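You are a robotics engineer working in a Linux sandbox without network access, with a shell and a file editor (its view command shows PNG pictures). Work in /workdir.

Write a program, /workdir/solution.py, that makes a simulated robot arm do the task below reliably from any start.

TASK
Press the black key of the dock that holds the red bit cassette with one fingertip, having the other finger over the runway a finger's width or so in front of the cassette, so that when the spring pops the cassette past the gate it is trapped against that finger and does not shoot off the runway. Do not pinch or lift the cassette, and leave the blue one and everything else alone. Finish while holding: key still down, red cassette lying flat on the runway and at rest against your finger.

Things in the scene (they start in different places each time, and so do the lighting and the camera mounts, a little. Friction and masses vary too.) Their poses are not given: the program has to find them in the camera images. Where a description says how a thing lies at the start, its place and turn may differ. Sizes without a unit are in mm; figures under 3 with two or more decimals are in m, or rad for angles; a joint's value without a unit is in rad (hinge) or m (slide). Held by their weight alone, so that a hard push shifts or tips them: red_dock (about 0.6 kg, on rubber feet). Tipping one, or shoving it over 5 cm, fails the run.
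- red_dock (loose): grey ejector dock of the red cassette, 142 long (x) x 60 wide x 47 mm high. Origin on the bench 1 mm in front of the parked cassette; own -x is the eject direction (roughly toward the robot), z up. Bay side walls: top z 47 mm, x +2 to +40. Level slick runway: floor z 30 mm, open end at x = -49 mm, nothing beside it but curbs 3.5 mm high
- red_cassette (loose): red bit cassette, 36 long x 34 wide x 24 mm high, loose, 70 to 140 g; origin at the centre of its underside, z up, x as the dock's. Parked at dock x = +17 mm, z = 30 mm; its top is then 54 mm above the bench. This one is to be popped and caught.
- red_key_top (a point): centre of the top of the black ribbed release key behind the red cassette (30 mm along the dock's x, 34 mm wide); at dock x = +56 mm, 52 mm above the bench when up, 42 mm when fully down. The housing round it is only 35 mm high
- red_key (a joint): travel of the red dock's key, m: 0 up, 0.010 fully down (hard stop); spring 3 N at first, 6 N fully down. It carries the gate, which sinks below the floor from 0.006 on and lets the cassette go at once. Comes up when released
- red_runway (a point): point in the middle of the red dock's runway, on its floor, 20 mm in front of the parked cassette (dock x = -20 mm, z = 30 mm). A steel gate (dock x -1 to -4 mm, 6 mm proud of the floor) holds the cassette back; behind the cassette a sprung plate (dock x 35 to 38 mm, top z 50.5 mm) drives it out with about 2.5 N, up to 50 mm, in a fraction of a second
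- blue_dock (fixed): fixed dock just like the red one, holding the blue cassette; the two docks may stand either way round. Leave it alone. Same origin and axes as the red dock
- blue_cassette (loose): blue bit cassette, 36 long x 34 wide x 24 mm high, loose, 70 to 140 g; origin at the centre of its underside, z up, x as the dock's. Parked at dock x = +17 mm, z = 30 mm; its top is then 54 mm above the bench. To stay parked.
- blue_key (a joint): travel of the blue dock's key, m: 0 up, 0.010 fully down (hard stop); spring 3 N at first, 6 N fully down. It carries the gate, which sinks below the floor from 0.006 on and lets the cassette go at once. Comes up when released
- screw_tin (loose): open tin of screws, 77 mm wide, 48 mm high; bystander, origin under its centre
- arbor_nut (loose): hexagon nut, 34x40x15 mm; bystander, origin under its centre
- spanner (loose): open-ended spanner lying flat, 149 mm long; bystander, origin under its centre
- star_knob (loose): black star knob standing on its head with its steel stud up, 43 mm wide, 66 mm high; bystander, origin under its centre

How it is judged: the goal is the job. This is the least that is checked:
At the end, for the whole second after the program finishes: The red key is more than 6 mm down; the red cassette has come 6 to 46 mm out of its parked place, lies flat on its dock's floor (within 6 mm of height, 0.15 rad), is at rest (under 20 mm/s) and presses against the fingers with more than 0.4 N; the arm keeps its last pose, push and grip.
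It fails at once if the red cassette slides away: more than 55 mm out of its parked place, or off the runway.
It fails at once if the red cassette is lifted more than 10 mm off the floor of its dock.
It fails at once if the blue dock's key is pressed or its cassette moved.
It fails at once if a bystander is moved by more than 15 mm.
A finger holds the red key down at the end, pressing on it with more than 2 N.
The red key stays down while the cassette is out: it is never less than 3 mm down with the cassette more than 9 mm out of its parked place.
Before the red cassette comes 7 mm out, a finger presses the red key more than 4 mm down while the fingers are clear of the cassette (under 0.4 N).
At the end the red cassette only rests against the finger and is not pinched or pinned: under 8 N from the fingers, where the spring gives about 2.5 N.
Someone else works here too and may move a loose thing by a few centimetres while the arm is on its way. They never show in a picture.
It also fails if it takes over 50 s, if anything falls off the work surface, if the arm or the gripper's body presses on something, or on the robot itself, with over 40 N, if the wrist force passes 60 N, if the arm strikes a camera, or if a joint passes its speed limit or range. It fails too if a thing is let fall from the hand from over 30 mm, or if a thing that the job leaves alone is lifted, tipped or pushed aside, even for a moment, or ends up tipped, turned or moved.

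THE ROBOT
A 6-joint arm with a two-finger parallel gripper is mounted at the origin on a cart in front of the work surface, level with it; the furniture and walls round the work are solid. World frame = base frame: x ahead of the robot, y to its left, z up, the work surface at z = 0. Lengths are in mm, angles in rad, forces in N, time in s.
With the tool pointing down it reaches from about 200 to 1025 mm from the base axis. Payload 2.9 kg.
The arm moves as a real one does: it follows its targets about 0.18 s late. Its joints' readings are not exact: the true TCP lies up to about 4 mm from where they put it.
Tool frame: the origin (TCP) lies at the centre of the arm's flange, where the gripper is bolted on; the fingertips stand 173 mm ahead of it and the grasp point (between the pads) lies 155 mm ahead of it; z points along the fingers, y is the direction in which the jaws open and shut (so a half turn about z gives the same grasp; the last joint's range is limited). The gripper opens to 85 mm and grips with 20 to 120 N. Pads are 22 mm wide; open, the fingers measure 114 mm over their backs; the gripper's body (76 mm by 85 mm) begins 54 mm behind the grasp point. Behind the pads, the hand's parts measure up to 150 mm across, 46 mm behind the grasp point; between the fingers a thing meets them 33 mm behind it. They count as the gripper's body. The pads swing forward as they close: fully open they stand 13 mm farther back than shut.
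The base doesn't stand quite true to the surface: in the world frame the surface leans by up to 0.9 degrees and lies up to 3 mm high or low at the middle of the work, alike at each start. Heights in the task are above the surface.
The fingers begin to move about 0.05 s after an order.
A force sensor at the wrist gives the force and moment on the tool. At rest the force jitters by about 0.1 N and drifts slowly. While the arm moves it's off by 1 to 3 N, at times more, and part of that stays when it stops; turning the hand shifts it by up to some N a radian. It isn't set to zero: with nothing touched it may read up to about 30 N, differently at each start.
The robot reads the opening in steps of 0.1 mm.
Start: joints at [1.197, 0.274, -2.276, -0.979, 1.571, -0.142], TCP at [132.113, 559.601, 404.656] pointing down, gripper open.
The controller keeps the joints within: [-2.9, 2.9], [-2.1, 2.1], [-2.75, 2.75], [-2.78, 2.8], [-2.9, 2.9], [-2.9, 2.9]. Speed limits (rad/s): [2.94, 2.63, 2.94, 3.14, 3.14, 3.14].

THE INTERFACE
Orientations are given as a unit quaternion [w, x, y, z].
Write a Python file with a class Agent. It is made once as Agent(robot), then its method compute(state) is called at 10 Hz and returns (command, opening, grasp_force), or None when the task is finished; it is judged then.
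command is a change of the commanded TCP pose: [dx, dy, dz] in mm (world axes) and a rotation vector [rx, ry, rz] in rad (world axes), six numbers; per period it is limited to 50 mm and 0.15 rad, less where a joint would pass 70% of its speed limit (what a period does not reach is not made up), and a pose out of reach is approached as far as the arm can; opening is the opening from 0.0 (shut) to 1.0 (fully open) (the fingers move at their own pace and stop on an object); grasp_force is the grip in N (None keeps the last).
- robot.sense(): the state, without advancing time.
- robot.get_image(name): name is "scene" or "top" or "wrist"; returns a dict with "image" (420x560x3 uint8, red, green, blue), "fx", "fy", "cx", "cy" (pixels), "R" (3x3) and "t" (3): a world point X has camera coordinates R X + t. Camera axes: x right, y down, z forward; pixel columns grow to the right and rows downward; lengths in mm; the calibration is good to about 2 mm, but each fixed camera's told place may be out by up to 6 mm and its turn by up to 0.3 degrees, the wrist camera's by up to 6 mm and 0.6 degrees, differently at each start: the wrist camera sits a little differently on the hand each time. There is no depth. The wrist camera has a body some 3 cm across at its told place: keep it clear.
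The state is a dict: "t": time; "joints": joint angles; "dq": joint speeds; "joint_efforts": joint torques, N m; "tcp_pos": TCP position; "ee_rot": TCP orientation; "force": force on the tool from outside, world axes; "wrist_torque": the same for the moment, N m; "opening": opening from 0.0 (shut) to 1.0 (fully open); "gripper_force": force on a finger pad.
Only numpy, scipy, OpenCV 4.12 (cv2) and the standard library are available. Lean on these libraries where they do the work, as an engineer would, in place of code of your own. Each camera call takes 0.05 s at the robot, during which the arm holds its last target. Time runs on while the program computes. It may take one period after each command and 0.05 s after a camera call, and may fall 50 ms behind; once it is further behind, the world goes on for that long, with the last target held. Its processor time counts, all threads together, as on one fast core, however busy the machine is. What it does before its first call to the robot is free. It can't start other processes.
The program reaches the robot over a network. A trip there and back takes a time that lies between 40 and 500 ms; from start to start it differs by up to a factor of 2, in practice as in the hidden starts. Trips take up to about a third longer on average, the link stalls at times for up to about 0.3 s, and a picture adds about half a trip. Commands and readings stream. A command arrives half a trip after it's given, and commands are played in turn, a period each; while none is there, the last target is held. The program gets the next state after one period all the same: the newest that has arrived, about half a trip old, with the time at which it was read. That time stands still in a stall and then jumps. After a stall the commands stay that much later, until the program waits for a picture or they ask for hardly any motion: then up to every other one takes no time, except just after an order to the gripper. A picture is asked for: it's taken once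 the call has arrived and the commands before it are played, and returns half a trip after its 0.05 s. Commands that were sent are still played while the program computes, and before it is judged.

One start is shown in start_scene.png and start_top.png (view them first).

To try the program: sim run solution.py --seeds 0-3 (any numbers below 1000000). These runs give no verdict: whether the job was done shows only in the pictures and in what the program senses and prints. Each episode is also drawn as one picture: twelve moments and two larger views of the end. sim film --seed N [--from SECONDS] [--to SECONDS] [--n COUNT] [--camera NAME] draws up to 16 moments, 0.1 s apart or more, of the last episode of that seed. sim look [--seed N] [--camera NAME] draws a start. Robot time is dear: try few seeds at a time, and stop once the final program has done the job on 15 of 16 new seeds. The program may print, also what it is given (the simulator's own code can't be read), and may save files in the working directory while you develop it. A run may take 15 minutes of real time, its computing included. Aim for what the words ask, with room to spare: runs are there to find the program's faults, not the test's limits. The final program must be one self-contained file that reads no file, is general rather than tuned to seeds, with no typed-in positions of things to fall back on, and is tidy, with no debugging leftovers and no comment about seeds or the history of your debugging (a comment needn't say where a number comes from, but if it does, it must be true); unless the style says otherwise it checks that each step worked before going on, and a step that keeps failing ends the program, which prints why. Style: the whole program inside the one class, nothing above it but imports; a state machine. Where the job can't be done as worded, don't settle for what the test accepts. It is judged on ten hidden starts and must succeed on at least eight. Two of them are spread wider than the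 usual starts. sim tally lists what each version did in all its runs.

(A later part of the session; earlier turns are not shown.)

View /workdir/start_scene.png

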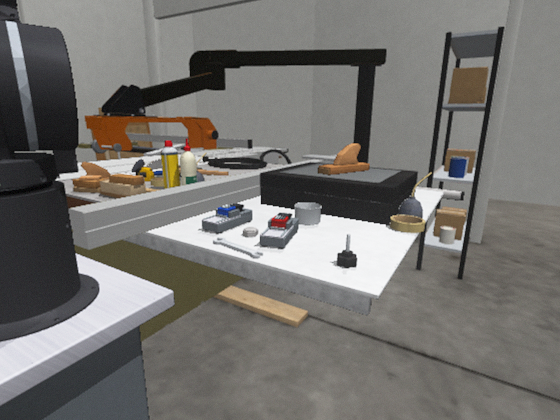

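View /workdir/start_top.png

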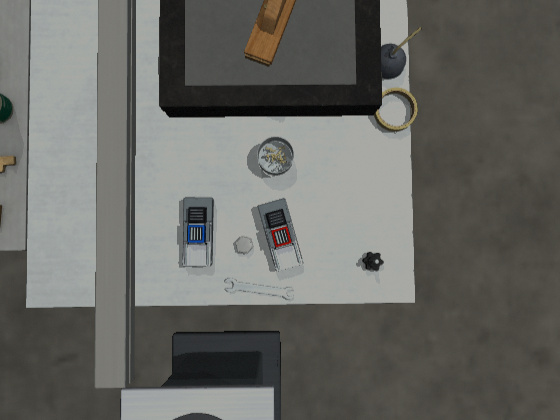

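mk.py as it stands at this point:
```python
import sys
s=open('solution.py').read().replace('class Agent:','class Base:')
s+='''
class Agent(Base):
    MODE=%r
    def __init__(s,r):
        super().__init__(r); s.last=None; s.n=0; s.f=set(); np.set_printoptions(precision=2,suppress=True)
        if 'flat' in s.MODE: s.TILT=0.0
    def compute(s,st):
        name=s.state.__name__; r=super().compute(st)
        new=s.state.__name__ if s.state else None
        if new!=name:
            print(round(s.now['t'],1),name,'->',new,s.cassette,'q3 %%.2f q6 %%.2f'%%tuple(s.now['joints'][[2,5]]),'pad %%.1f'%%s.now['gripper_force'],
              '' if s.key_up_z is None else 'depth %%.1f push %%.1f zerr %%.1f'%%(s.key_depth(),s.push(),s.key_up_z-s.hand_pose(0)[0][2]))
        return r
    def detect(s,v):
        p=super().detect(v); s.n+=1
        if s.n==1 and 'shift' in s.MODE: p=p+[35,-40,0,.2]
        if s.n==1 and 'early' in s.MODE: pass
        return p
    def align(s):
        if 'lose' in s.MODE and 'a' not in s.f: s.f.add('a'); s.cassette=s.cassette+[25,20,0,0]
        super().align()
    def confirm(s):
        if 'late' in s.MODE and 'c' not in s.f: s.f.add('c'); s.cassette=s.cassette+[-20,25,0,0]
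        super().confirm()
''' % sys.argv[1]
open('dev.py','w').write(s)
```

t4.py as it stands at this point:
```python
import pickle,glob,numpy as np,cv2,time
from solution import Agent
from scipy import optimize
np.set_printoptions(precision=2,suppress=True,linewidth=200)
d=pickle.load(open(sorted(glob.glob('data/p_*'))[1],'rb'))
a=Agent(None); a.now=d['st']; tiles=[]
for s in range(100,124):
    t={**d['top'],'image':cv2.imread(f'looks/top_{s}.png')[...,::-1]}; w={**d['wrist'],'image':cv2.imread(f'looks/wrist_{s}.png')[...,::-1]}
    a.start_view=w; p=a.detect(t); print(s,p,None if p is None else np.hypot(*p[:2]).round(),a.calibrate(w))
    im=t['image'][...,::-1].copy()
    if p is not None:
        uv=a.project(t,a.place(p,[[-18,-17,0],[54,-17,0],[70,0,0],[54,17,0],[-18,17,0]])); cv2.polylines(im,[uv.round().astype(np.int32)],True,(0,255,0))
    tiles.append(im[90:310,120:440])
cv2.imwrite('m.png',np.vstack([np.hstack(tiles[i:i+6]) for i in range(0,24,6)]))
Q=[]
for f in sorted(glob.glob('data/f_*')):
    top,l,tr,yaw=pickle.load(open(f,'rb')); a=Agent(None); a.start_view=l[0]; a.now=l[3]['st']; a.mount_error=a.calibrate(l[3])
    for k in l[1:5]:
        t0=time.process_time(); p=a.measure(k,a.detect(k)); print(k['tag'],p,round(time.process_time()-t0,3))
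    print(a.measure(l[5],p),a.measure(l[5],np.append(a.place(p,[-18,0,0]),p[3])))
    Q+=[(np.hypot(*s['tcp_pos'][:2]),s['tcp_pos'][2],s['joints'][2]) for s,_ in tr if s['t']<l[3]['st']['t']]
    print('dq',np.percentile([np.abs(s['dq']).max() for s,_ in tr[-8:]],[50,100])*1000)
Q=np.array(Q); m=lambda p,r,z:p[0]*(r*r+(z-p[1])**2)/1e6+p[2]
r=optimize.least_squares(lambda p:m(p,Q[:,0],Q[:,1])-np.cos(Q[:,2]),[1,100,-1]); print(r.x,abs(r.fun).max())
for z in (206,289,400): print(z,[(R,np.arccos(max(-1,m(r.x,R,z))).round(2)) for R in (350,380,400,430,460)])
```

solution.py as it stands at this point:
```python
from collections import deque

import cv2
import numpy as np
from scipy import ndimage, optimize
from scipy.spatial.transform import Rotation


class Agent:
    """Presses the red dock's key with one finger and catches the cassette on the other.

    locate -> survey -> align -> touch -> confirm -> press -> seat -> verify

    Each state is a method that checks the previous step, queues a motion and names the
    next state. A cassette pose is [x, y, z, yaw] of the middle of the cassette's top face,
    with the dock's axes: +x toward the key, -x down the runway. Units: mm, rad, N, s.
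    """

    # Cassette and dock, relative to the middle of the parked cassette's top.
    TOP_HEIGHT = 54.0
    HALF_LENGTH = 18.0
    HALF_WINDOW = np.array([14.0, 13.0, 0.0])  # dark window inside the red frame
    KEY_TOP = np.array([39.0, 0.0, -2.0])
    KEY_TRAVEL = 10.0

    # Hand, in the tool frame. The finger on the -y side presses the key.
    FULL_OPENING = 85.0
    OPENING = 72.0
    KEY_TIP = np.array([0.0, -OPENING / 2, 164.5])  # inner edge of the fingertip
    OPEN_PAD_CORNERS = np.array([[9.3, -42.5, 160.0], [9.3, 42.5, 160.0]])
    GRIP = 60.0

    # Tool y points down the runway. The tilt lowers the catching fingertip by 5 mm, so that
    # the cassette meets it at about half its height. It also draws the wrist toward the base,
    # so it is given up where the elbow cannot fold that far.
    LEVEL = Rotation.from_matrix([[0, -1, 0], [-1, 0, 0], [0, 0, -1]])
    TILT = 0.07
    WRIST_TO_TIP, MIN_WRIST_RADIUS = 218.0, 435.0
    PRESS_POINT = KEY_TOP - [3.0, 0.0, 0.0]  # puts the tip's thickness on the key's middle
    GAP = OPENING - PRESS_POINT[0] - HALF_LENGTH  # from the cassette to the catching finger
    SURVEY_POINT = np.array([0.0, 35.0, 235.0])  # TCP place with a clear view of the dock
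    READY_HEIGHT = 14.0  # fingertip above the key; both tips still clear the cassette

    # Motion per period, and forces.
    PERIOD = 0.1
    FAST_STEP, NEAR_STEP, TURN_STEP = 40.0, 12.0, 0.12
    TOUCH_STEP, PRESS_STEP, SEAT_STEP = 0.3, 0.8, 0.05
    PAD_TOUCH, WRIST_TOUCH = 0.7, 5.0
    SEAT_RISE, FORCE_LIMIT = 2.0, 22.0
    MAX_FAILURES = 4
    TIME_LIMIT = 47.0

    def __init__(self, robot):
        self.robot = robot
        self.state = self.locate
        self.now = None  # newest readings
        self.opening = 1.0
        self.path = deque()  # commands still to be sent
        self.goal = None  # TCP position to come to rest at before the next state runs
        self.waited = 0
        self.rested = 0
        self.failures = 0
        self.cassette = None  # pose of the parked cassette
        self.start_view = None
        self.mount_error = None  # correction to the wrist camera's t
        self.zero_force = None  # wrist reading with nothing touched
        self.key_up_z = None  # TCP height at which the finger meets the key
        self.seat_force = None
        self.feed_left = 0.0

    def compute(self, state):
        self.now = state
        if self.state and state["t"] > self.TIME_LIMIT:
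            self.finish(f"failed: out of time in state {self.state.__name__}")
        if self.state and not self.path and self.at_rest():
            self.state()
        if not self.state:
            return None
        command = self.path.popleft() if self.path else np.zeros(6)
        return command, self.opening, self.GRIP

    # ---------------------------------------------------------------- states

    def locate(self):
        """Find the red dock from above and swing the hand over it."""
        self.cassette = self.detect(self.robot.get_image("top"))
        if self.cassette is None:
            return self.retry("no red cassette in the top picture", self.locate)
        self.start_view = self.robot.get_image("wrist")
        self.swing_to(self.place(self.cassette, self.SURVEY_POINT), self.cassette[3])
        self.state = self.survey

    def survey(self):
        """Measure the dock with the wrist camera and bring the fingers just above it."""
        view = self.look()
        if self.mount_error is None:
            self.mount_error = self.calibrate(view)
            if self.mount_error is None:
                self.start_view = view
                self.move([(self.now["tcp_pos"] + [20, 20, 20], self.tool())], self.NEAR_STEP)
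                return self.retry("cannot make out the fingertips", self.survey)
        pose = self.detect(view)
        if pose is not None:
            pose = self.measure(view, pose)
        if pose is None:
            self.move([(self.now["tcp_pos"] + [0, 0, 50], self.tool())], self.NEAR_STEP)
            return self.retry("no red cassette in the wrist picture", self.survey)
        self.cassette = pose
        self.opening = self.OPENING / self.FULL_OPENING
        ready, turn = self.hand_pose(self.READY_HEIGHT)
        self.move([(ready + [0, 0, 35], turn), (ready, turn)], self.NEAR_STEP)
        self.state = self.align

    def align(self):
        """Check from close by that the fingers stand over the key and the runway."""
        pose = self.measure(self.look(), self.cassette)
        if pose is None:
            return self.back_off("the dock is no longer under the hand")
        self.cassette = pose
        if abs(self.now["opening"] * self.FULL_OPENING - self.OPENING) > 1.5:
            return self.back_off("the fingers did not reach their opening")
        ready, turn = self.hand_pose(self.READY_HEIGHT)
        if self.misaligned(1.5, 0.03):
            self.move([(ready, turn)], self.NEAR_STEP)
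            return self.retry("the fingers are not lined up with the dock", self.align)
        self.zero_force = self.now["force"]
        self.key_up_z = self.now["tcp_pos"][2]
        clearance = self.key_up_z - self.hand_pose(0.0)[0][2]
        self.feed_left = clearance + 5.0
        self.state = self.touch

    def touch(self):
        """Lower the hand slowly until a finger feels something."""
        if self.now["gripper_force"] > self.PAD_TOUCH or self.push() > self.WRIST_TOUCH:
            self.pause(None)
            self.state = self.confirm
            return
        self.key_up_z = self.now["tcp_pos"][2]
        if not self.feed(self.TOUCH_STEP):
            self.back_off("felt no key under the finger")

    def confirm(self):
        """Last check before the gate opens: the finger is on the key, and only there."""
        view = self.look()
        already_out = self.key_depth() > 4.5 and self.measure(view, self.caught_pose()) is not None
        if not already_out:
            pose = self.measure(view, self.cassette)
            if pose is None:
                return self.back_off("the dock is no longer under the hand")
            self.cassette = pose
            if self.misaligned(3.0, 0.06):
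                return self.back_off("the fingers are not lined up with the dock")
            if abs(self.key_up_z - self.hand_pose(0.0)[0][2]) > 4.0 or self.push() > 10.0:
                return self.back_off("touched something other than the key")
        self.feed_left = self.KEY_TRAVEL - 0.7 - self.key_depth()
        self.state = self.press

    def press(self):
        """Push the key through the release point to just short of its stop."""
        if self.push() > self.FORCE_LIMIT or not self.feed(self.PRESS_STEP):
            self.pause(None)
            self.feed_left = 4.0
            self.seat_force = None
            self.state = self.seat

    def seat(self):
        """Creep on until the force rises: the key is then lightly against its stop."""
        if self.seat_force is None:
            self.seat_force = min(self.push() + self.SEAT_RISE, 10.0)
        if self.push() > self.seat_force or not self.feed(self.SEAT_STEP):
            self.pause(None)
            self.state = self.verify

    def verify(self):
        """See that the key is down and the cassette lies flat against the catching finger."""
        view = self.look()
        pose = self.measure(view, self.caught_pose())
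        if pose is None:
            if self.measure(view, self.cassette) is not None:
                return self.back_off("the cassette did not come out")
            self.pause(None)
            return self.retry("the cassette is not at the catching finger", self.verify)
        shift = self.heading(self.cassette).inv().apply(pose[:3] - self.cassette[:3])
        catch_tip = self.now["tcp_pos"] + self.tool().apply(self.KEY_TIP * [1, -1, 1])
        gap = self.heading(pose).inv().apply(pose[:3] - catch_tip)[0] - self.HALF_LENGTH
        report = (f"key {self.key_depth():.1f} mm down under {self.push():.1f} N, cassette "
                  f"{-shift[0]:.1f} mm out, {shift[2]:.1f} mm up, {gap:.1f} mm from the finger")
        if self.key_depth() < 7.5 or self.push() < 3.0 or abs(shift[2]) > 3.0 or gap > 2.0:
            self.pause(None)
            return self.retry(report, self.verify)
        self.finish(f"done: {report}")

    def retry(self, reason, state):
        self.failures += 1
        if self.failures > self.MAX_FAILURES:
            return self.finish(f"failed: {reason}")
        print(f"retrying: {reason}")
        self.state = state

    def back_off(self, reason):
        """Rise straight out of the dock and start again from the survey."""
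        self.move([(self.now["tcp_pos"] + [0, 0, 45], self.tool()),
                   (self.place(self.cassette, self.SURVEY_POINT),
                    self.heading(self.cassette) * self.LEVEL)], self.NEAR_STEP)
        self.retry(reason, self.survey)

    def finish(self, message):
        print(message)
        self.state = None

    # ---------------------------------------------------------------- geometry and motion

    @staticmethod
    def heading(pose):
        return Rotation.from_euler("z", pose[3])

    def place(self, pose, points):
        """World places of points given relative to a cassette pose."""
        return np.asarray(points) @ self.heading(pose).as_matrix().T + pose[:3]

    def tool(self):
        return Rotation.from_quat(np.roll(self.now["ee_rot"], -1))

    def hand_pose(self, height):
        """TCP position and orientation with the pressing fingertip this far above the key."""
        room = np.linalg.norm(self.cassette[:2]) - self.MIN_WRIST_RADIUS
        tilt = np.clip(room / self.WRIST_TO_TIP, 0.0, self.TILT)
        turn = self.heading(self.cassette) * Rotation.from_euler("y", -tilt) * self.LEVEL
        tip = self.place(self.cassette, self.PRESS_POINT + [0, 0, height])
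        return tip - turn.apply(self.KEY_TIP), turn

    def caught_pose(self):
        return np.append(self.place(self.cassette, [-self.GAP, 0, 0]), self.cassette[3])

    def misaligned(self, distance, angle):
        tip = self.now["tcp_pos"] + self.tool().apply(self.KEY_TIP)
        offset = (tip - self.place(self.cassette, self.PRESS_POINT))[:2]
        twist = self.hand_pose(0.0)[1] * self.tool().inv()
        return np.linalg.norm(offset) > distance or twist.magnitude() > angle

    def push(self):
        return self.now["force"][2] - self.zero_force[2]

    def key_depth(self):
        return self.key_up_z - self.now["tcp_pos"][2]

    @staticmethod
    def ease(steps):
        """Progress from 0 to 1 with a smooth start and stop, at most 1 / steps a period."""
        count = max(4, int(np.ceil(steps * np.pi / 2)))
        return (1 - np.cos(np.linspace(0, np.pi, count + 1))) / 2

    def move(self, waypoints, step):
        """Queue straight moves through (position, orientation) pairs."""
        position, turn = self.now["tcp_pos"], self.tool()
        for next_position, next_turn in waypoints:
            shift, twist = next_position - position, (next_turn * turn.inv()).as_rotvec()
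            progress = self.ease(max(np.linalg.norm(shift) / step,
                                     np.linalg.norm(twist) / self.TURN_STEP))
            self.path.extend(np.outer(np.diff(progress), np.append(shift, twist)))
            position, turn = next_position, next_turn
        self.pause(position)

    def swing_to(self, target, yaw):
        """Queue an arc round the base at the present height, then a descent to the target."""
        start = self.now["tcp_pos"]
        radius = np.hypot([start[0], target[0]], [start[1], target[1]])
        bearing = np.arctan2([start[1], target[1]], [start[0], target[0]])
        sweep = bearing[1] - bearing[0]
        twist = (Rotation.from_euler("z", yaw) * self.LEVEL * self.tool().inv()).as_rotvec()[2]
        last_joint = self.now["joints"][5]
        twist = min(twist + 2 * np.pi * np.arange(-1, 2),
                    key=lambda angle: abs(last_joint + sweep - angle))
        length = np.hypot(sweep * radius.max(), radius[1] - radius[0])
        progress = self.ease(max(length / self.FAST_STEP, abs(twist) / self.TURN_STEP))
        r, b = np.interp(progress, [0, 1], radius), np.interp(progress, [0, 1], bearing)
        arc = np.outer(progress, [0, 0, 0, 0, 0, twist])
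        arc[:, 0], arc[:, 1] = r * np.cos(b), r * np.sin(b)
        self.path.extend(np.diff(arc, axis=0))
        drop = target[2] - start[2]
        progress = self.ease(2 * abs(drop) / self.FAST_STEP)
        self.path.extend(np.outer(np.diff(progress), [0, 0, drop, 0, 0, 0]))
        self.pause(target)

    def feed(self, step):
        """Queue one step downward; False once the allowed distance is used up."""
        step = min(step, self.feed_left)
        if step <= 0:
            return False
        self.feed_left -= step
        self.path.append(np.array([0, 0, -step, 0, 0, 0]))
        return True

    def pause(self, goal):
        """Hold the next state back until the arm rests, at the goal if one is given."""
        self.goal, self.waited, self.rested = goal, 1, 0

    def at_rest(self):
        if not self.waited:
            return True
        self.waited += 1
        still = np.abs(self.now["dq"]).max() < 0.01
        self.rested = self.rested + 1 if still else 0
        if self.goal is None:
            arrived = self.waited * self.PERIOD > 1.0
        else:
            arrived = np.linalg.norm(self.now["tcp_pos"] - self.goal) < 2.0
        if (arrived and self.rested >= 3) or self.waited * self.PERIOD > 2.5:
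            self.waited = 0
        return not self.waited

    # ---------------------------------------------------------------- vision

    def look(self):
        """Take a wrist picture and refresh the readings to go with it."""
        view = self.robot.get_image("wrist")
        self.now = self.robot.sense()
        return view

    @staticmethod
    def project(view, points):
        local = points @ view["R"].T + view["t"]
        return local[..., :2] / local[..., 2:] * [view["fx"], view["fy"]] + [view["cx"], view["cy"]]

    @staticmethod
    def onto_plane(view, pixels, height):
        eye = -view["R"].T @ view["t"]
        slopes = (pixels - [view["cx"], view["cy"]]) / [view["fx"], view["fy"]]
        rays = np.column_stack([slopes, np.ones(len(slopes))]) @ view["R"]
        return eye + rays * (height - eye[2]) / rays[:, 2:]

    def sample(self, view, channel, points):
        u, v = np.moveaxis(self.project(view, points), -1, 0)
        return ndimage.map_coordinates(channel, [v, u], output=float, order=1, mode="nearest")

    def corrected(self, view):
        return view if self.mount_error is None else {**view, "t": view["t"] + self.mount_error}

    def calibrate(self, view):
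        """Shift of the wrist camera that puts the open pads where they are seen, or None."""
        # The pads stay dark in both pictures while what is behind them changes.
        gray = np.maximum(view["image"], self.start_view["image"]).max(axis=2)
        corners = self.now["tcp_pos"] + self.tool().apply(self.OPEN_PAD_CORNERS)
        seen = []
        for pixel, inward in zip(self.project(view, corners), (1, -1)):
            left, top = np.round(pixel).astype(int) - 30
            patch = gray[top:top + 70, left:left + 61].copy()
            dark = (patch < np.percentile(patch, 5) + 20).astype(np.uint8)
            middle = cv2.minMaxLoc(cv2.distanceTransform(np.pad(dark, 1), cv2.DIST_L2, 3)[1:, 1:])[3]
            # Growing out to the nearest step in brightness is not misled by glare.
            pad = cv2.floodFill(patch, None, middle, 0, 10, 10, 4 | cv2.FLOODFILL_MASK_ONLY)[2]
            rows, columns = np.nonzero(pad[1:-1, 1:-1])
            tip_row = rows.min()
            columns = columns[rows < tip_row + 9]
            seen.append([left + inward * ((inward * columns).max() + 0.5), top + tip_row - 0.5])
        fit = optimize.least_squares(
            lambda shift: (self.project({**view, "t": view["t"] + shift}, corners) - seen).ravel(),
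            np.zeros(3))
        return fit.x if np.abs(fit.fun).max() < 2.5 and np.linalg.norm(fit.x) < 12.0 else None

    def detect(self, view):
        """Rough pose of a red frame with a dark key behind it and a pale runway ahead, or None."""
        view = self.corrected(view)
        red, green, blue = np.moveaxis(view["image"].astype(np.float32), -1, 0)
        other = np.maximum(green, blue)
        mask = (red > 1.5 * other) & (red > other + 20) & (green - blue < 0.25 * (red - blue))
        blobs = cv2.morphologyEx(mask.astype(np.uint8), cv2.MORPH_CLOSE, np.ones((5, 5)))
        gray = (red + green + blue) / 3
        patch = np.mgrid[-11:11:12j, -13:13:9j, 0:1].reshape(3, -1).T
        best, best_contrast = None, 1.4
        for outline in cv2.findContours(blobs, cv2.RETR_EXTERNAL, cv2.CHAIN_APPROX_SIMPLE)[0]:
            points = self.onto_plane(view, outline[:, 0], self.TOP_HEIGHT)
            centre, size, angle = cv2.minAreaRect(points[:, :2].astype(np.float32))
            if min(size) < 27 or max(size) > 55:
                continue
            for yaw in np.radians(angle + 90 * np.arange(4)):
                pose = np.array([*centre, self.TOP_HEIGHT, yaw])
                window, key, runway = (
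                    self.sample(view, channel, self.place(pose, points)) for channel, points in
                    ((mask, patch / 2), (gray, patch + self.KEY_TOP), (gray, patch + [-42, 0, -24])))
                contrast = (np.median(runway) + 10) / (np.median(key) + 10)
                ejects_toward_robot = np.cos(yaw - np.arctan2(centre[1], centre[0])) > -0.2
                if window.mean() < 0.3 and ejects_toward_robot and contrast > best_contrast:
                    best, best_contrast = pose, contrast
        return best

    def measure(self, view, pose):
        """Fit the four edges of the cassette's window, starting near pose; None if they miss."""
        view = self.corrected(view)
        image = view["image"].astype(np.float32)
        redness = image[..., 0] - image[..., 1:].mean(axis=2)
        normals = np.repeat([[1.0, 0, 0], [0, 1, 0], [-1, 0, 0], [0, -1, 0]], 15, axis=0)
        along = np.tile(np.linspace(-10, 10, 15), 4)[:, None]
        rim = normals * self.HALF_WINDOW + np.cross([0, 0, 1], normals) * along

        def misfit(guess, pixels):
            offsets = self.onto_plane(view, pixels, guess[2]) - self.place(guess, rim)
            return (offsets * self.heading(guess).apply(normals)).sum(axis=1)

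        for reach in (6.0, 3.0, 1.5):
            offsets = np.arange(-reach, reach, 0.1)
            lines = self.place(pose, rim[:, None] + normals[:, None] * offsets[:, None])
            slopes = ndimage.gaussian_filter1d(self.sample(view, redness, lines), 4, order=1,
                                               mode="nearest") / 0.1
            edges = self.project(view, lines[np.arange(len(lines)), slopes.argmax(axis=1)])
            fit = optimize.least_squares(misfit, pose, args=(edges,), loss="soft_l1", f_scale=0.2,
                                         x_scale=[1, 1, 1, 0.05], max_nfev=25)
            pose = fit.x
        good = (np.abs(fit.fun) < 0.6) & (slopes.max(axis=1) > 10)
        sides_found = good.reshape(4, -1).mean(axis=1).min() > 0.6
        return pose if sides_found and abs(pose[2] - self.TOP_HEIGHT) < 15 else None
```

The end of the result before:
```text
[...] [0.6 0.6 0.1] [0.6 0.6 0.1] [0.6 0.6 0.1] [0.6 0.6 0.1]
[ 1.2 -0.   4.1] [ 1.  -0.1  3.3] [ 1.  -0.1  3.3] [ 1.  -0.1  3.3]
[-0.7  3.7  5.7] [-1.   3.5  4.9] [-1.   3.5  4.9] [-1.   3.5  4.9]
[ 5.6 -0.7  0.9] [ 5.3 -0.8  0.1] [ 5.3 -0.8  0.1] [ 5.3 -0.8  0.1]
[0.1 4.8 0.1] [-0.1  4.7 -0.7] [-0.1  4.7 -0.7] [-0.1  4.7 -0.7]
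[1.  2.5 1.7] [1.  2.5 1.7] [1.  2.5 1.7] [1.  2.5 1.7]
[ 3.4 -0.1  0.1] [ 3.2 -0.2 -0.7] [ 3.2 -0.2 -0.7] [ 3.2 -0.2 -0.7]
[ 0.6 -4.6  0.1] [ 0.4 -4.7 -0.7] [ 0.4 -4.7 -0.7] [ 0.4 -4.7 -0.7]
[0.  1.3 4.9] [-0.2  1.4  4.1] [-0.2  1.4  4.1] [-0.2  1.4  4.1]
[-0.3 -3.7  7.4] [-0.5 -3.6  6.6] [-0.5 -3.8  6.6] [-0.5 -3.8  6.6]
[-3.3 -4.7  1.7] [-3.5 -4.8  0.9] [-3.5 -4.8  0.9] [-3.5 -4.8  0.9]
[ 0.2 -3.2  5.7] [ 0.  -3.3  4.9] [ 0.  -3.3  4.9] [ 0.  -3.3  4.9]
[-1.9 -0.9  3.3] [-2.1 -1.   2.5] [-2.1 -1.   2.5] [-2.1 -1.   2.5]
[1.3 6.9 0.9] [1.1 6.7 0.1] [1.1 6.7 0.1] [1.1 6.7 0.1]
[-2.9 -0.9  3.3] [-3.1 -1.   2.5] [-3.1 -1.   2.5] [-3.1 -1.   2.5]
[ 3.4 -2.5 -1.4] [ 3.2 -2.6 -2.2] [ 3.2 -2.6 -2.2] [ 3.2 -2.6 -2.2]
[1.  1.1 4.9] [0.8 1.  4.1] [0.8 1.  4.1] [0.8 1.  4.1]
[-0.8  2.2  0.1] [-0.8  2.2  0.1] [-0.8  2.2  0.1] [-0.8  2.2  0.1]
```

```bash
cd /workdir; python3 - <<'E'
s=open('solution.py').read()
def rep(a,b):
    global s
    assert s.count(a)==1,a
    s=s.replace(a,b)
rep("left + inward * ((inward * columns).max() + 0.5)","left + inward * (inward * columns).max()")
rep('''        self.cassette = self.detect(self.robot.get_image("top"))
        if self.cassette is None:
            return self.retry("no red cassette in the top picture", self.locate)
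''','''        guesses = self.detect(self.robot.get_image("top"))
        if not guesses:
            return self.retry("no red cassette in the top picture", self.locate)
        self.cassette = guesses[0]
''')
rep('''        pose = self.detect(view)
        if pose is not None:
            pose = self.measure(view, pose)
''','''        fits = (self.measure(view, guess) for guess in self.detect(view))
        pose = next((fit for fit in fits if fit is not None), None)
''')
rep('''"""Rough pose of a red frame with a dark key behind it and a pale runway ahead, or None."""''','''"""Rough poses of a red frame between a dark key and a paler runway, darkest key first."""''')
rep("(red > 1.5 * other) & (red > other + 20)","(red > 1.15 * other) & (red > other + 18)")
rep("        best, best_contrast = None, 1.4\n","        found = []\n")
a=s.index('                window, key, runway = ('); b=s.index('    def measure(')
s=s[:a]+'''                hollow = self.sample(view, mask, self.place(pose, patch / 2)).mean() < 0.3
                key = np.median(self.sample(view, gray, self.place(pose, patch + self.KEY_TOP)))
                runway = np.median(self.sample(view, gray, self.place(pose, patch + self.RUNWAY)))
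                ejects_toward_robot = np.cos(yaw - np.arctan2(centre[1], centre[0])) > -0.2
                if hollow and ejects_toward_robot and runway > key + 15:
                    found.append((key, pose))
        return [pose for _, pose in sorted(found, key=lambda item: item[0])]

'''+s[b:]
rep('''    KEY_TRAVEL = 10.0
''','''    KEY_TRAVEL = 10.0
    RUNWAY = np.array([-42.0, 0.0, -24.0])
''')
rep("(slopes.max(axis=1) > 10)","(slopes.max(axis=1) > 6)")
open('solution.py','w').write(s)
s=open('mk.py').read().replace("p=p+[35,-40,0,.2]","p=[p[0]+[35,-40,0,.2]]"); open('mk.py','w').write(s)
E
cat > t7.py <<'E'
import pickle,glob,numpy as np,cv2
import solution,old
np.set_printoptions(precision=2,suppress=True,linewidth=200)
d=pickle.load(open(sorted(glob.glob('data/p_*'))[1],'rb'))
W=[pickle.load(open(f,'rb'))[1] for f in glob.glob('data/c_*')]
for f in sorted(glob.glob('data/f_*')): W+=pickle.load(open(f,'rb'))[1][1:5]
for f in sorted(glob.glob('data/e_*')): W+=pickle.load(open(f,'rb'))[1]
v,u=np.mgrid[:420,:560]; a=solution.Agent(None); o=old.Agent(None)
def gl(c,g,k=1):
    al=(g*np.exp(-((u-260)**2+(v-200)**2)/2/90**2))[...,None]; return {**c,'image':(k*c['image']*(1-al)+255*al).astype(np.uint8)}
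def err(p,q): return None if p is None else (round(float(np.linalg.norm((p-q)[:3])),1),round(float(np.sin((p-q)[3]/2)*2),2))
for c in W:
    ref=o.measure(c,o.detect(c)); out=[]
    for g,k in((0,1),(.3,1),(.5,1),(0,.55)):
        x=gl(c,g,k); out.append(err(next((f for f in (a.measure(x,q) for q in a.detect(x)) if f is not None),None),ref))
    rng=np.random.default_rng(0); bad=0
    for _ in range(12):
        r=a.measure(c,ref+np.r_[rng.uniform(-30,30,2),0,0]); bad+= r is not None and np.linalg.norm((r-ref)[:3])>1.5
    print(out,'false locks',bad)
for s in range(100,124):
    c={**d['top'],'image':cv2.imread(f'looks/top_{s}.png')[...,::-1]}; ref=o.detect(c)
    print(s,[err((a.detect(gl(c,g,k))+[None])[0],ref) for g,k in((0,1),(.3,1),(.5,1),(0,.55))])
E
python3 t7.py
```

```text
[(0.1, -0.0), (0.1, 0.0), (0.0, -0.0), (0.0, -0.0)] false locks 0
[(0.0, 0.0), (0.1, 0.0), (0.1, 0.0), (0.1, 0.0)] false locks 0
[(0.0, -0.0), (0.1, 0.0), (0.0, -0.0), (0.0, 0.0)] false locks 0
[(0.0, -0.0), (0.1, 0.0), (0.1, -0.0), (0.0, 0.0)] false locks 0
[(0.1, -0.0), (0.0, 0.0), (0.0, 0.0), (0.1, 0.0)] false locks 0
[(0.0, -0.0), (0.1, -0.0), (0.0, -0.0), (0.1, -0.0)] false locks 0
[(0.1, -0.0), (0.1, -0.0), (0.0, 0.0), (0.0, 0.0)] false locks 0
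[(0.1, -0.0), (0.0, -0.0), (0.1, -0.0), (0.0, 0.0)] false locks 0
[(0.1, 0.0), (0.0, -0.0), (0.0, -0.0), (0.0, 0.0)] false locks 0
[(0.0, -0.0), (0.0, -0.0), (0.1, -0.0), (0.1, 0.0)] false locks 0
[(0.0, 0.0), (0.0, 0.0), (0.0, 0.0), (0.1, -0.0)] false locks 0
[(0.0, -0.0), (0.0, 0.0), (0.3, -0.0), (0.2, -0.0)] false locks 0
[(0.0, -0.0), (0.0, -0.0), (0.0, -0.0), (0.0, -0.0)] false locks 0
[(0.1, -0.0), (0.0, 0.0), (0.1, -0.0), (0.0, -0.0)] false locks 0
[(0.0, -0.0), (0.0, -0.0), (0.0, -0.0), (0.0, -0.0)] false locks 0
[(0.0, -0.0), (0.0, 0.0), (0.1, -0.0), (0.1, -0.0)] false locks 0
[(0.1, -0.0), (0.0, -0.0), (0.0, -0.0), (0.0, -0.0)] false locks 0
[(0.1, 0.0), (0.0, -0.0), (0.0, -0.0), (0.0, -0.0)] false locks 0
[(0.0, 0.0), (0.0, -0.0), (0.0, -0.0), (0.0, -0.0)] false locks 0
[(0.0, 0.0), (0.0, 0.0), (0.0, 0.0), (0.1, 0.0)] false locks 0
[(0.0, 0.0), (0.0, -0.0), None, (0.0, -0.0)] false locks 0
[(0.1, -0.0), (0.0, 0.0), (0.0, 0.0), (0.0, 0.0)] false locks 0
[(0.0, -0.0), (0.0, 0.0), (0.0, 0.0), (0.0, 0.0)] false locks 0
[(0.1, 0.0), (0.0, 0.0), (0.1, 0.0), (0.0, 0.0)] false locks 0
[(0.0, -0.0), (0.0, -0.0), (0.0, 0.0), (0.0, 0.0)] false locks 0
[(0.0, -0.0), (0.0, 0.0), (0.0, 0.0), (0.0, -0.0)] false locks 0
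[(0.0, 0.0), (0.0, -0.0), (0.1, 0.0), (0.0, -0.0)] false locks 0
100 [(0.3, -0.01), (0.2, -0.01), (0.1, -0.01), (0.3, -0.01)]
101 [(0.0, 0.0), (0.0, 0.0), (0.0, 0.0), (0.0, 0.0)]
102 [(0.2, 0.01), (0.2, -0.01), (0.2, 0.0), (0.2, 0.0)]
103 [(0.2, 0.02), (0.0, 0.02), (0.0, 0.0), (0.1, 0.04)]
104 [(0.1, 0.01), (0.3, 0.01), (0.4, 0.02), (0.5, 0.0)]
105 [(0.0, 0.0), (0.0, 0.0), (0.0, -0.01), (0.0, -0.01)]
106 [(1.0, 0.06), (0.1, 0.0), (0.5, 0.06), (0.1, 0.0)]
107 [(0.4, 0.0), (0.2, -0.0), (0.5, -0.0), (0.5, -0.0)]
108 [(0.3, 0.0), (0.3, 0.0), (0.0, 0.0), (0.1, -0.01)]
109 [(0.2, -0.01), (0.1, -0.01), (0.1, -0.01), (0.3, -0.01)]
110 [(0.0, 0.0), (0.0, 0.0), (1.0, 0.0), (1.0, 0.0)]
111 [(0.2, -0.01), (0.1, -0.01), (0.1, -0.01), (0.2, 0.0)]
112 [(0.1, 0.01), (0.2, 0.01), (0.0, 0.0), (0.3, -0.0)]
113 [(0.8, -0.0), (0.3, -0.0), (0.3, 0.0), (1.0, -0.06)]
114 [(0.1, 0.02), (0.1, 0.01), (0.0, 0.01), (0.1, 0.01)]
115 [(0.2, -0.01), (0.0, -0.01), (0.1, -0.01), (0.2, 0.0)]
116 [(0.4, 0.02), (0.3, 0.0), (0.5, 0.0), (0.2, 0.0)]
117 [(0.2, 0.0), (0.2, 0.0), (0.5, -0.0), (0.2, 0.0)]
118 [(0.2, 0.02), (0.0, 0.02), (0.3, 0.02), (0.3, 0.01)]
119 [(0.1, 0.0), (0.2, 0.0), (0.3, 0.0), (0.4, 0.0)]
120 [(0.3, 0.01), (0.4, 0.01), (0.3, 0.01), (0.4, 0.01)]
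121 [(0.0, 0.0), (0.0, 0.0), (1.0, 0.0), (1.0, 0.0)]
122 [(0.4, -0.01), (0.2, -0.01), (0.7, -0.01), (0.7, -0.01)]
123 [(0.2, 0.0), (0.2, 0.0), (0.2, 0.0), (0.5, -0.0)]
```

```bash
cd /workdir; sed -n 1,205p solution.py; awk 'length>100' solution.py; sim run solution.py --seeds 2000-2003
```

```text
from collections import deque

import cv2
import numpy as np
from scipy import ndimage, optimize
from scipy.spatial.transform import Rotation


class Agent:
    """Presses the red dock's key with one finger and catches the cassette on the other.

    locate -> survey -> align -> touch -> confirm -> press -> seat -> verify

    Each state is a method that checks the previous step, queues a motion and names the
    next state. A cassette pose is [x, y, z, yaw] of the middle of the cassette's top face,
    with the dock's axes: +x toward the key, -x down the runway. Units: mm, rad, N, s.
    """

    # Cassette and dock, relative to the middle of the parked cassette's top.
    TOP_HEIGHT = 54.0
    HALF_LENGTH = 18.0
    HALF_WINDOW = np.array([14.0, 13.0, 0.0])  # dark window inside the red frame
    KEY_TOP = np.array([39.0, 0.0, -2.0])
    KEY_TRAVEL = 10.0
    RUNWAY = np.array([-42.0, 0.0, -24.0])

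    # Hand, in the tool frame. The finger on the -y side presses the key.
    FULL_OPENING = 85.0
    OPENING = 72.0
    KEY_TIP = np.array([0.0, -OPENING / 2, 164.5])  # inner edge of the fingertip
    OPEN_PAD_CORNERS = np.array([[9.3, -42.5, 160.0], [9.3, 42.5, 160.0]])
    GRIP = 60.0

    # Tool y points down the runway. The tilt lowers the catching fingertip by 5 mm, so that
    # the cassette meets it at about half its height. It also draws the wrist toward the base,
    # so it is given up where the elbow cannot fold that far.
    LEVEL = Rotation.from_matrix([[0, -1, 0], [-1, 0, 0], [0, 0, -1]])
    TILT = 0.07
    WRIST_TO_TIP, MIN_WRIST_RADIUS = 218.0, 435.0
    PRESS_POINT = KEY_TOP - [3.0, 0.0, 0.0]  # puts the tip's thickness on the key's middle
    GAP = OPENING - PRESS_POINT[0] - HALF_LENGTH  # from the cassette to the catching finger
    SURVEY_POINT = np.array([0.0, 35.0, 235.0])  # TCP place with a clear view of the dock
    READY_HEIGHT = 14.0  # fingertip above the key; both tips still clear the cassette

    # Motion per period, and forces.
    PERIOD = 0.1
    FAST_STEP, NEAR_STEP, TURN_STEP = 40.0, 12.0, 0.12
    TOUCH_STEP, PRESS_STEP, SEAT_STEP = 0.3, 0.8, 0.05
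    PAD_TOUCH, WRIST_TOUCH = 0.7, 5.0
    SEAT_RISE, FORCE_LIMIT = 2.0, 22.0
    MAX_FAILURES = 4
    TIME_LIMIT = 47.0

    def __init__(self, robot):
        self.robot = robot
        self.state = self.locate
        self.now = None  # newest readings
        self.opening = 1.0
        self.path = deque()  # commands still to be sent
        self.goal = None  # TCP position to come to rest at before the next state runs
        self.waited = 0
        self.rested = 0
        self.failures = 0
        self.cassette = None  # pose of the parked cassette
        self.start_view = None
        self.mount_error = None  # correction to the wrist camera's t
        self.zero_force = None  # wrist reading with nothing touched
        self.key_up_z = None  # TCP height at which the finger meets the key
        self.seat_force = None
        self.feed_left = 0.0

    def compute(self, state):
        self.now = state
        if self.state and state["t"] > self.TIME_LIMIT:
            self.finish(f"failed: out of time in state {self.state.__name__}")
        if self.state and not self.path and self.at_rest():
            self.state()
        if not self.state:
            return None
        command = self.path.popleft() if self.path else np.zeros(6)
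        return command, self.opening, self.GRIP

    # ---------------------------------------------------------------- states

    def locate(self):
        """Find the red dock from above and swing the hand over it."""
        guesses = self.detect(self.robot.get_image("top"))
        if not guesses:
            return self.retry("no red cassette in the top picture", self.locate)
        self.cassette = guesses[0]
        self.start_view = self.robot.get_image("wrist")
        self.swing_to(self.place(self.cassette, self.SURVEY_POINT), self.cassette[3])
        self.state = self.survey

    def survey(self):
        """Measure the dock with the wrist camera and bring the fingers just above it."""
        view = self.look()
        if self.mount_error is None:
            self.mount_error = self.calibrate(view)
            if self.mount_error is None:
                self.start_view = view
                self.move([(self.now["tcp_pos"] + [20, 20, 20], self.tool())], self.NEAR_STEP)
                return self.retry("cannot make out the fingertips", self.survey)
        fits = (self.measure(view, guess) for guess in self.detect(view))
        pose = next((fit for fit in fits if fit is not None), None)
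        if pose is None:
            self.move([(self.now["tcp_pos"] + [0, 0, 50], self.tool())], self.NEAR_STEP)
            return self.retry("no red cassette in the wrist picture", self.survey)
        self.cassette = pose
        self.opening = self.OPENING / self.FULL_OPENING
        ready, turn = self.hand_pose(self.READY_HEIGHT)
        self.move([(ready + [0, 0, 35], turn), (ready, turn)], self.NEAR_STEP)
        self.state = self.align

    def align(self):
        """Check from close by that the fingers stand over the key and the runway."""
        pose = self.measure(self.look(), self.cassette)
        if pose is None:
            return self.back_off("the dock is no longer under the hand")
        self.cassette = pose
        if abs(self.now["opening"] * self.FULL_OPENING - self.OPENING) > 1.5:
            return self.back_off("the fingers did not reach their opening")
        ready, turn = self.hand_pose(self.READY_HEIGHT)
        if self.misaligned(1.5, 0.03):
            self.move([(ready, turn)], self.NEAR_STEP)
            return self.retry("the fingers are not lined up with the dock", self.align)
        self.zero_force = self.now["force"]
        self.key_up_z = self.now["tcp_pos"][2]
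        clearance = self.key_up_z - self.hand_pose(0.0)[0][2]
        self.feed_left = clearance + 5.0
        self.state = self.touch

    def touch(self):
        """Lower the hand slowly until a finger feels something."""
        if self.now["gripper_force"] > self.PAD_TOUCH or self.push() > self.WRIST_TOUCH:
            self.pause(None)
            self.state = self.confirm
            return
        self.key_up_z = self.now["tcp_pos"][2]
        if not self.feed(self.TOUCH_STEP):
            self.back_off("felt no key under the finger")

    def confirm(self):
        """Last check before the gate opens: the finger is on the key, and only there."""
        view = self.look()
        already_out = self.key_depth() > 4.5 and self.measure(view, self.caught_pose()) is not None
        if not already_out:
            pose = self.measure(view, self.cassette)
            if pose is None:
                return self.back_off("the dock is no longer under the hand")
            self.cassette = pose
            if self.misaligned(3.0, 0.06):
                return self.back_off("the fingers are not lined up with the dock")
            if abs(self.key_up_z - self.hand_pose(0.0)[0][2]) > 4.0 or self.push() > 10.0:
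                return self.back_off("touched something other than the key")
        self.feed_left = self.KEY_TRAVEL - 0.7 - self.key_depth()
        self.state = self.press

    def press(self):
        """Push the key through the release point to just short of its stop."""
        if self.push() > self.FORCE_LIMIT or not self.feed(self.PRESS_STEP):
            self.pause(None)
            self.feed_left = 4.0
            self.seat_force = None
            self.state = self.seat

    def seat(self):
        """Creep on until the force rises: the key is then lightly against its stop."""
        if self.seat_force is None:
            self.seat_force = min(self.push() + self.SEAT_RISE, 10.0)
        if self.push() > self.seat_force or not self.feed(self.SEAT_STEP):
            self.pause(None)
            self.state = self.verify

    def verify(self):
        """See that the key is down and the cassette lies flat against the catching finger."""
        view = self.look()
        pose = self.measure(view, self.caught_pose())
        if pose is None:
            if self.measure(view, self.cassette) is not None:
                return self.back_off("the cassette did not come out")
            self.pause(None)
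            return self.retry("the cassette is not at the catching finger", self.verify)
        shift = self.heading(self.cassette).inv().apply(pose[:3] - self.cassette[:3])
        catch_tip = self.now["tcp_pos"] + self.tool().apply(self.KEY_TIP * [1, -1, 1])
        gap = self.heading(pose).inv().apply(pose[:3] - catch_tip)[0] - self.HALF_LENGTH
        report = (f"key {self.key_depth():.1f} mm down under {self.push():.1f} N, cassette "
                  f"{-shift[0]:.1f} mm out, {shift[2]:.1f} mm up, {gap:.1f} mm from the finger")
        if self.key_depth() < 7.5 or self.push() < 3.0 or abs(shift[2]) > 3.0 or gap > 2.0:
            self.pause(None)
            return self.retry(report, self.verify)
        self.finish(f"done: {report}")

    def retry(self, reason, state):
        self.failures += 1
        if self.failures > self.MAX_FAILURES:
            return self.finish(f"failed: {reason}")
        print(f"retrying: {reason}")
        self.state = state

    def back_off(self, reason):
        """Rise straight out of the dock and start again from the survey."""
        self.move([(self.now["tcp_pos"] + [0, 0, 45], self.tool()),
                   (self.place(self.cassette, self.SURVEY_POINT),
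                    self.heading(self.cassette) * self.LEVEL)], self.NEAR_STEP)
            middle = cv2.minMaxLoc(cv2.distanceTransform(np.pad(dark, 1), cv2.DIST_L2, 3)[1:, 1:])[3]
seed 2000: ran (22.77 s)
  peaks (forces smoothed over 0.04 s; joint_speed as a share of its limit): {'wrist_N': 9.81, 'joint_speed': 0.2}
  printed:
    done: key 10.5 mm down under 10.0 N, cassette 17.8 mm out, 0.1 mm up, -0.1 mm from the finger
seed 2001: ran (22.98 s)
  peaks (forces smoothed over 0.04 s; joint_speed as a share of its limit): {'wrist_N': 14.72, 'joint_speed': 0.21}
  printed:
    done: key 10.5 mm down under 13.4 N, cassette 17.3 mm out, 0.1 mm up, -0.1 mm from the finger
seed 2002: ran (22.36 s)
  peaks (forces smoothed over 0.04 s; joint_speed as a share of its limit): {'wrist_N': 11.55, 'joint_speed': 0.22}
  printed:
    done: key 10.4 mm down under 11.0 N, cassette 17.7 mm out, 0.1 mm up, -0.4 mm from the finger
seed 2003: ran (23.44 s)
  peaks (forces smoothed over 0.04 s; joint_speed as a share of its limit): {'wrist_N': 10.95, 'joint_speed': 0.22}
  printed:
    done: key 10.6 mm down under 10.5 N, cassette 17.3 mm out, -0.2 mm up, -0.3 mm from the finger
seed 2000 drawn, picture: /workdir/pics/film_21_2000.png
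seed 2001 drawn, picture: /workdir/pics/film_21_2001.png
seed 2002 drawn, picture: /workdir/pics/film_21_2002.png
seed 2003 drawn, picture: /workdir/pics/film_21_2003.png
4 run
```

```bash
cd /workdir; sim run solution.py --seeds 2004-2009 | grep -v drawn
```

```text
seed 2004: ran (21.93 s)
  peaks (forces smoothed over 0.04 s; joint_speed as a share of its limit): {'wrist_N': 11.31, 'joint_speed': 0.23}
  printed:
    done: key 10.5 mm down under 10.9 N, cassette 17.0 mm out, 0.0 mm up, -0.1 mm from the finger
seed 2005: ran (22.95 s)
  peaks (forces smoothed over 0.04 s; joint_speed as a share of its limit): {'wrist_N': 10.6, 'joint_speed': 0.2}
  printed:
    done: key 10.6 mm down under 10.8 N, cassette 18.0 mm out, 0.3 mm up, -0.2 mm from the finger
seed 2006: ran (22.42 s)
  peaks (forces smoothed over 0.04 s; joint_speed as a share of its limit): {'wrist_N': 11.17, 'joint_speed': 0.26}
  printed:
    done: key 10.3 mm down under 10.1 N, cassette 17.4 mm out, -0.1 mm up, -0.2 mm from the finger
seed 2007: ran (21.79 s)
  peaks (forces smoothed over 0.04 s; joint_speed as a share of its limit): {'wrist_N': 10.22, 'joint_speed': 0.23}
  printed:
    done: key 10.4 mm down under 9.4 N, cassette 18.2 mm out, 0.4 mm up, -0.2 mm from the finger
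seed 2008: ran (22.92 s)
  peaks (forces smoothed over 0.04 s; joint_speed as a share of its limit): {'wrist_N': 11.22, 'joint_speed': 0.21}
  printed:
    done: key 10.4 mm down under 11.0 N, cassette 18.1 mm out, 0.2 mm up, 0.0 mm from the finger
seed 2009: ran (21.88 s)
  peaks (forces smoothed over 0.04 s; joint_speed as a share of its limit): {'wrist_N': 9.4, 'joint_speed': 0.21}
  printed:
    done: key 10.3 mm down under 9.3 N, cassette 17.8 mm out, 0.3 mm up, -0.0 mm from the finger
6 run
```

```bash
cd /workdir; sim run solution.py --seeds 2010-2015 | grep -v drawn; sim tally; python3 -c "
import cv2,numpy as np,glob
t=[cv2.imread(glob.glob(f'pics/film_*_{s}.png')[0])[675:] for s in range(2000,2016)]
w=[np.hstack([i[170:400,130:460],cv2.resize(i[80:350,700:1080],(324,230))]) for i in t]
cv2.imwrite('m.png',np.vstack([np.hstack(w[i:i+3]) if i<15 else np.hstack([w[15],0*w[0],0*w[0]]) for i in range(0,16,3)]))"
```

View /workdir/m.png

```text
seed 2010: ran (23.9 s)
  peaks (forces smoothed over 0.04 s; joint_speed as a share of its limit): {'wrist_N': 10.19, 'joint_speed': 0.22}
  printed:
    done: key 10.4 mm down under 9.7 N, cassette 17.3 mm out, 0.1 mm up, -0.3 mm from the finger
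seed 2011: ran (22.21 s)
  peaks (forces smoothed over 0.04 s; joint_speed as a share of its limit): {'wrist_N': 11.15, 'joint_speed': 0.22}
  printed:
    done: key 10.4 mm down under 10.9 N, cassette 17.9 mm out, 0.1 mm up, -0.2 mm from the finger
seed 2012: ran (23.21 s)
  peaks (forces smoothed over 0.04 s; joint_speed as a share of its limit): {'wrist_N': 9.5, 'joint_speed': 0.2}
  printed:
    done: key 10.6 mm down under 9.5 N, cassette 17.3 mm out, 0.1 mm up, -0.2 mm from the finger
seed 2013: ran (22.71 s)
  peaks (forces smoothed over 0.04 s; joint_speed as a share of its limit): {'wrist_N': 10.98, 'joint_speed': 0.23}
  printed:
    done: key 10.4 mm down under 10.4 N, cassette 17.8 mm out, 0.6 mm up, -0.2 mm from the finger
seed 2014: ran (21.79 s)
  peaks (forces smoothed over 0.04 s; joint_speed as a share of its limit): {'wrist_N': 10.25, 'joint_speed': 0.22}
  printed:
    done: key 10.4 mm down under 10.0 N, cassette 17.7 mm out, 0.1 mm up, 0.0 mm from the finger
seed 2015: ran (22.72 s)
  peaks (forces smoothed over 0.04 s; joint_speed as a share of its limit): {'wrist_N': 10.08, 'joint_speed': 0.2}
  printed:
    done: key 10.5 mm down under 9.4 N, cassette 17.3 mm out, 0.1 mm up, -0.0 mm from the finger
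6 run
version 1, probe.py: 3 runs, on seeds 0-2; peak wrist force 0 N, highest fall 0 mm, largest shift of a thing to be left alone 0 mm
version 2, explore.py: 3 runs, on seeds 0-2; peak wrist force 1 N, highest fall 0 mm, largest shift of a thing to be left alone 0 mm
version 3, explore2.py: 3 runs, on seeds 0-2; peak wrist force 21 N, highest fall 0 mm, largest shift of a thing to be left alone 0 mm
version 4, solution.py: 3 runs, on seeds 111,115-116; peak wrist force 11 N, highest fall 0 mm, largest shift of a thing to be left alone 0 mm
version 5, dev.py: 1 runs, on seeds 122; peak wrist force 12 N, highest fall 0 mm, largest shift of a thing to be left alone 0 mm
version 6, dev.py: 1 runs, on seeds 119; peak wrist force 10 N, highest fall 0 mm, largest shift of a thing to be left alone 0 mm
version 7, dev.py: 2 runs, on seeds 106-107; peak wrist force 10 N, highest fall 0 mm, largest shift of a thing to be left alone 0 mm
version 8, dev.py: 1 runs, on seeds 106; peak wrist force 1 N, highest fall 0 mm, largest shift of a thing to be left alone 0 mm
version 9, solution.py as it stands: 16 runs, on seeds 2000-2015; peak wrist force 15 N, highest fall 0 mm, largest shift of a thing to be left alone 0 mm
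```

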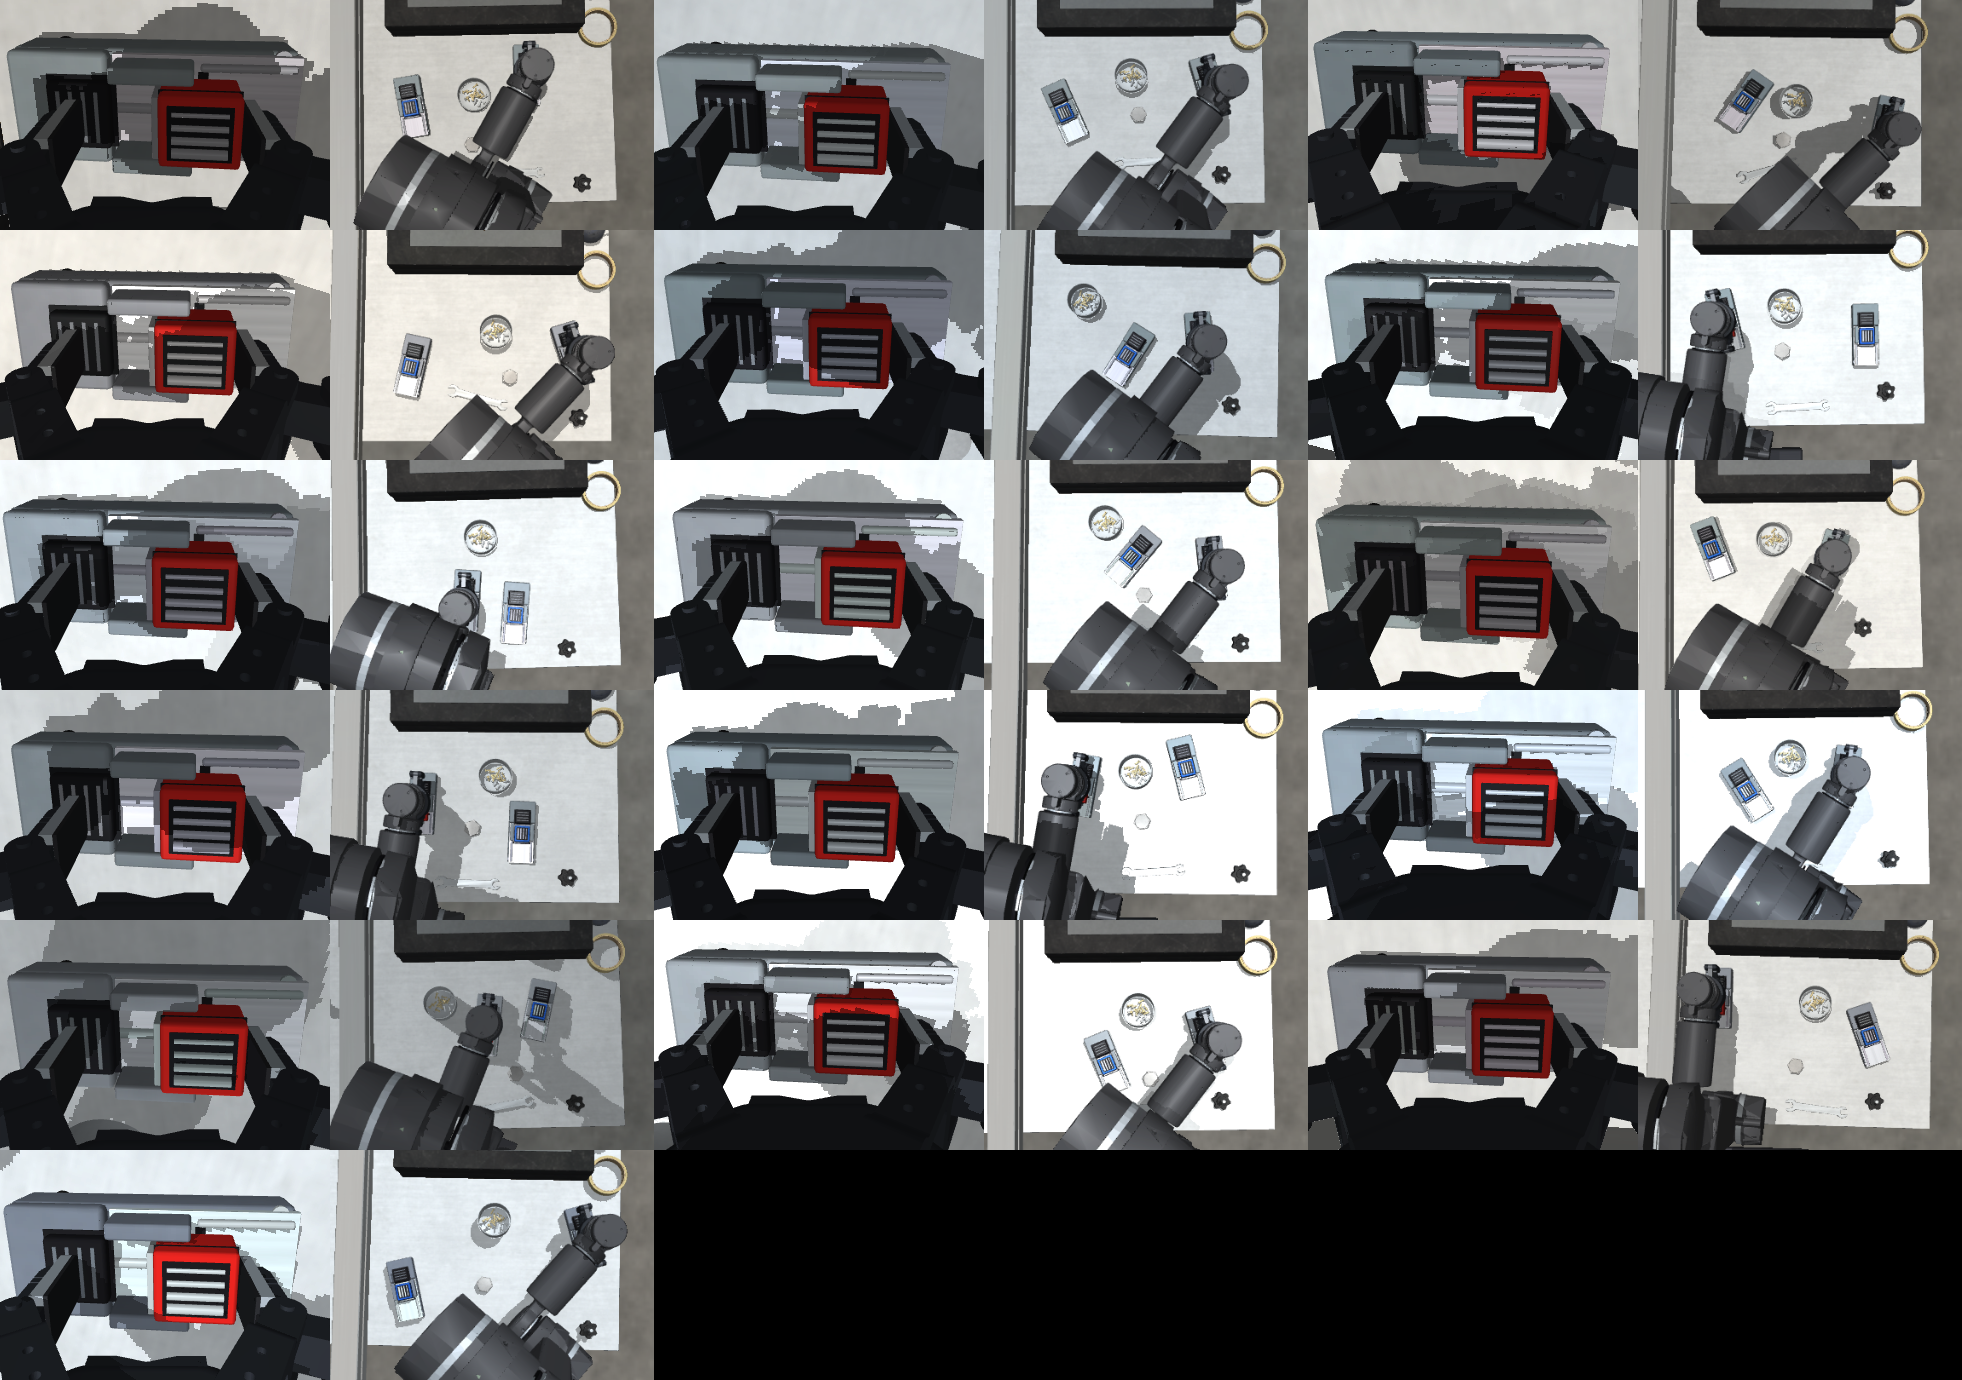

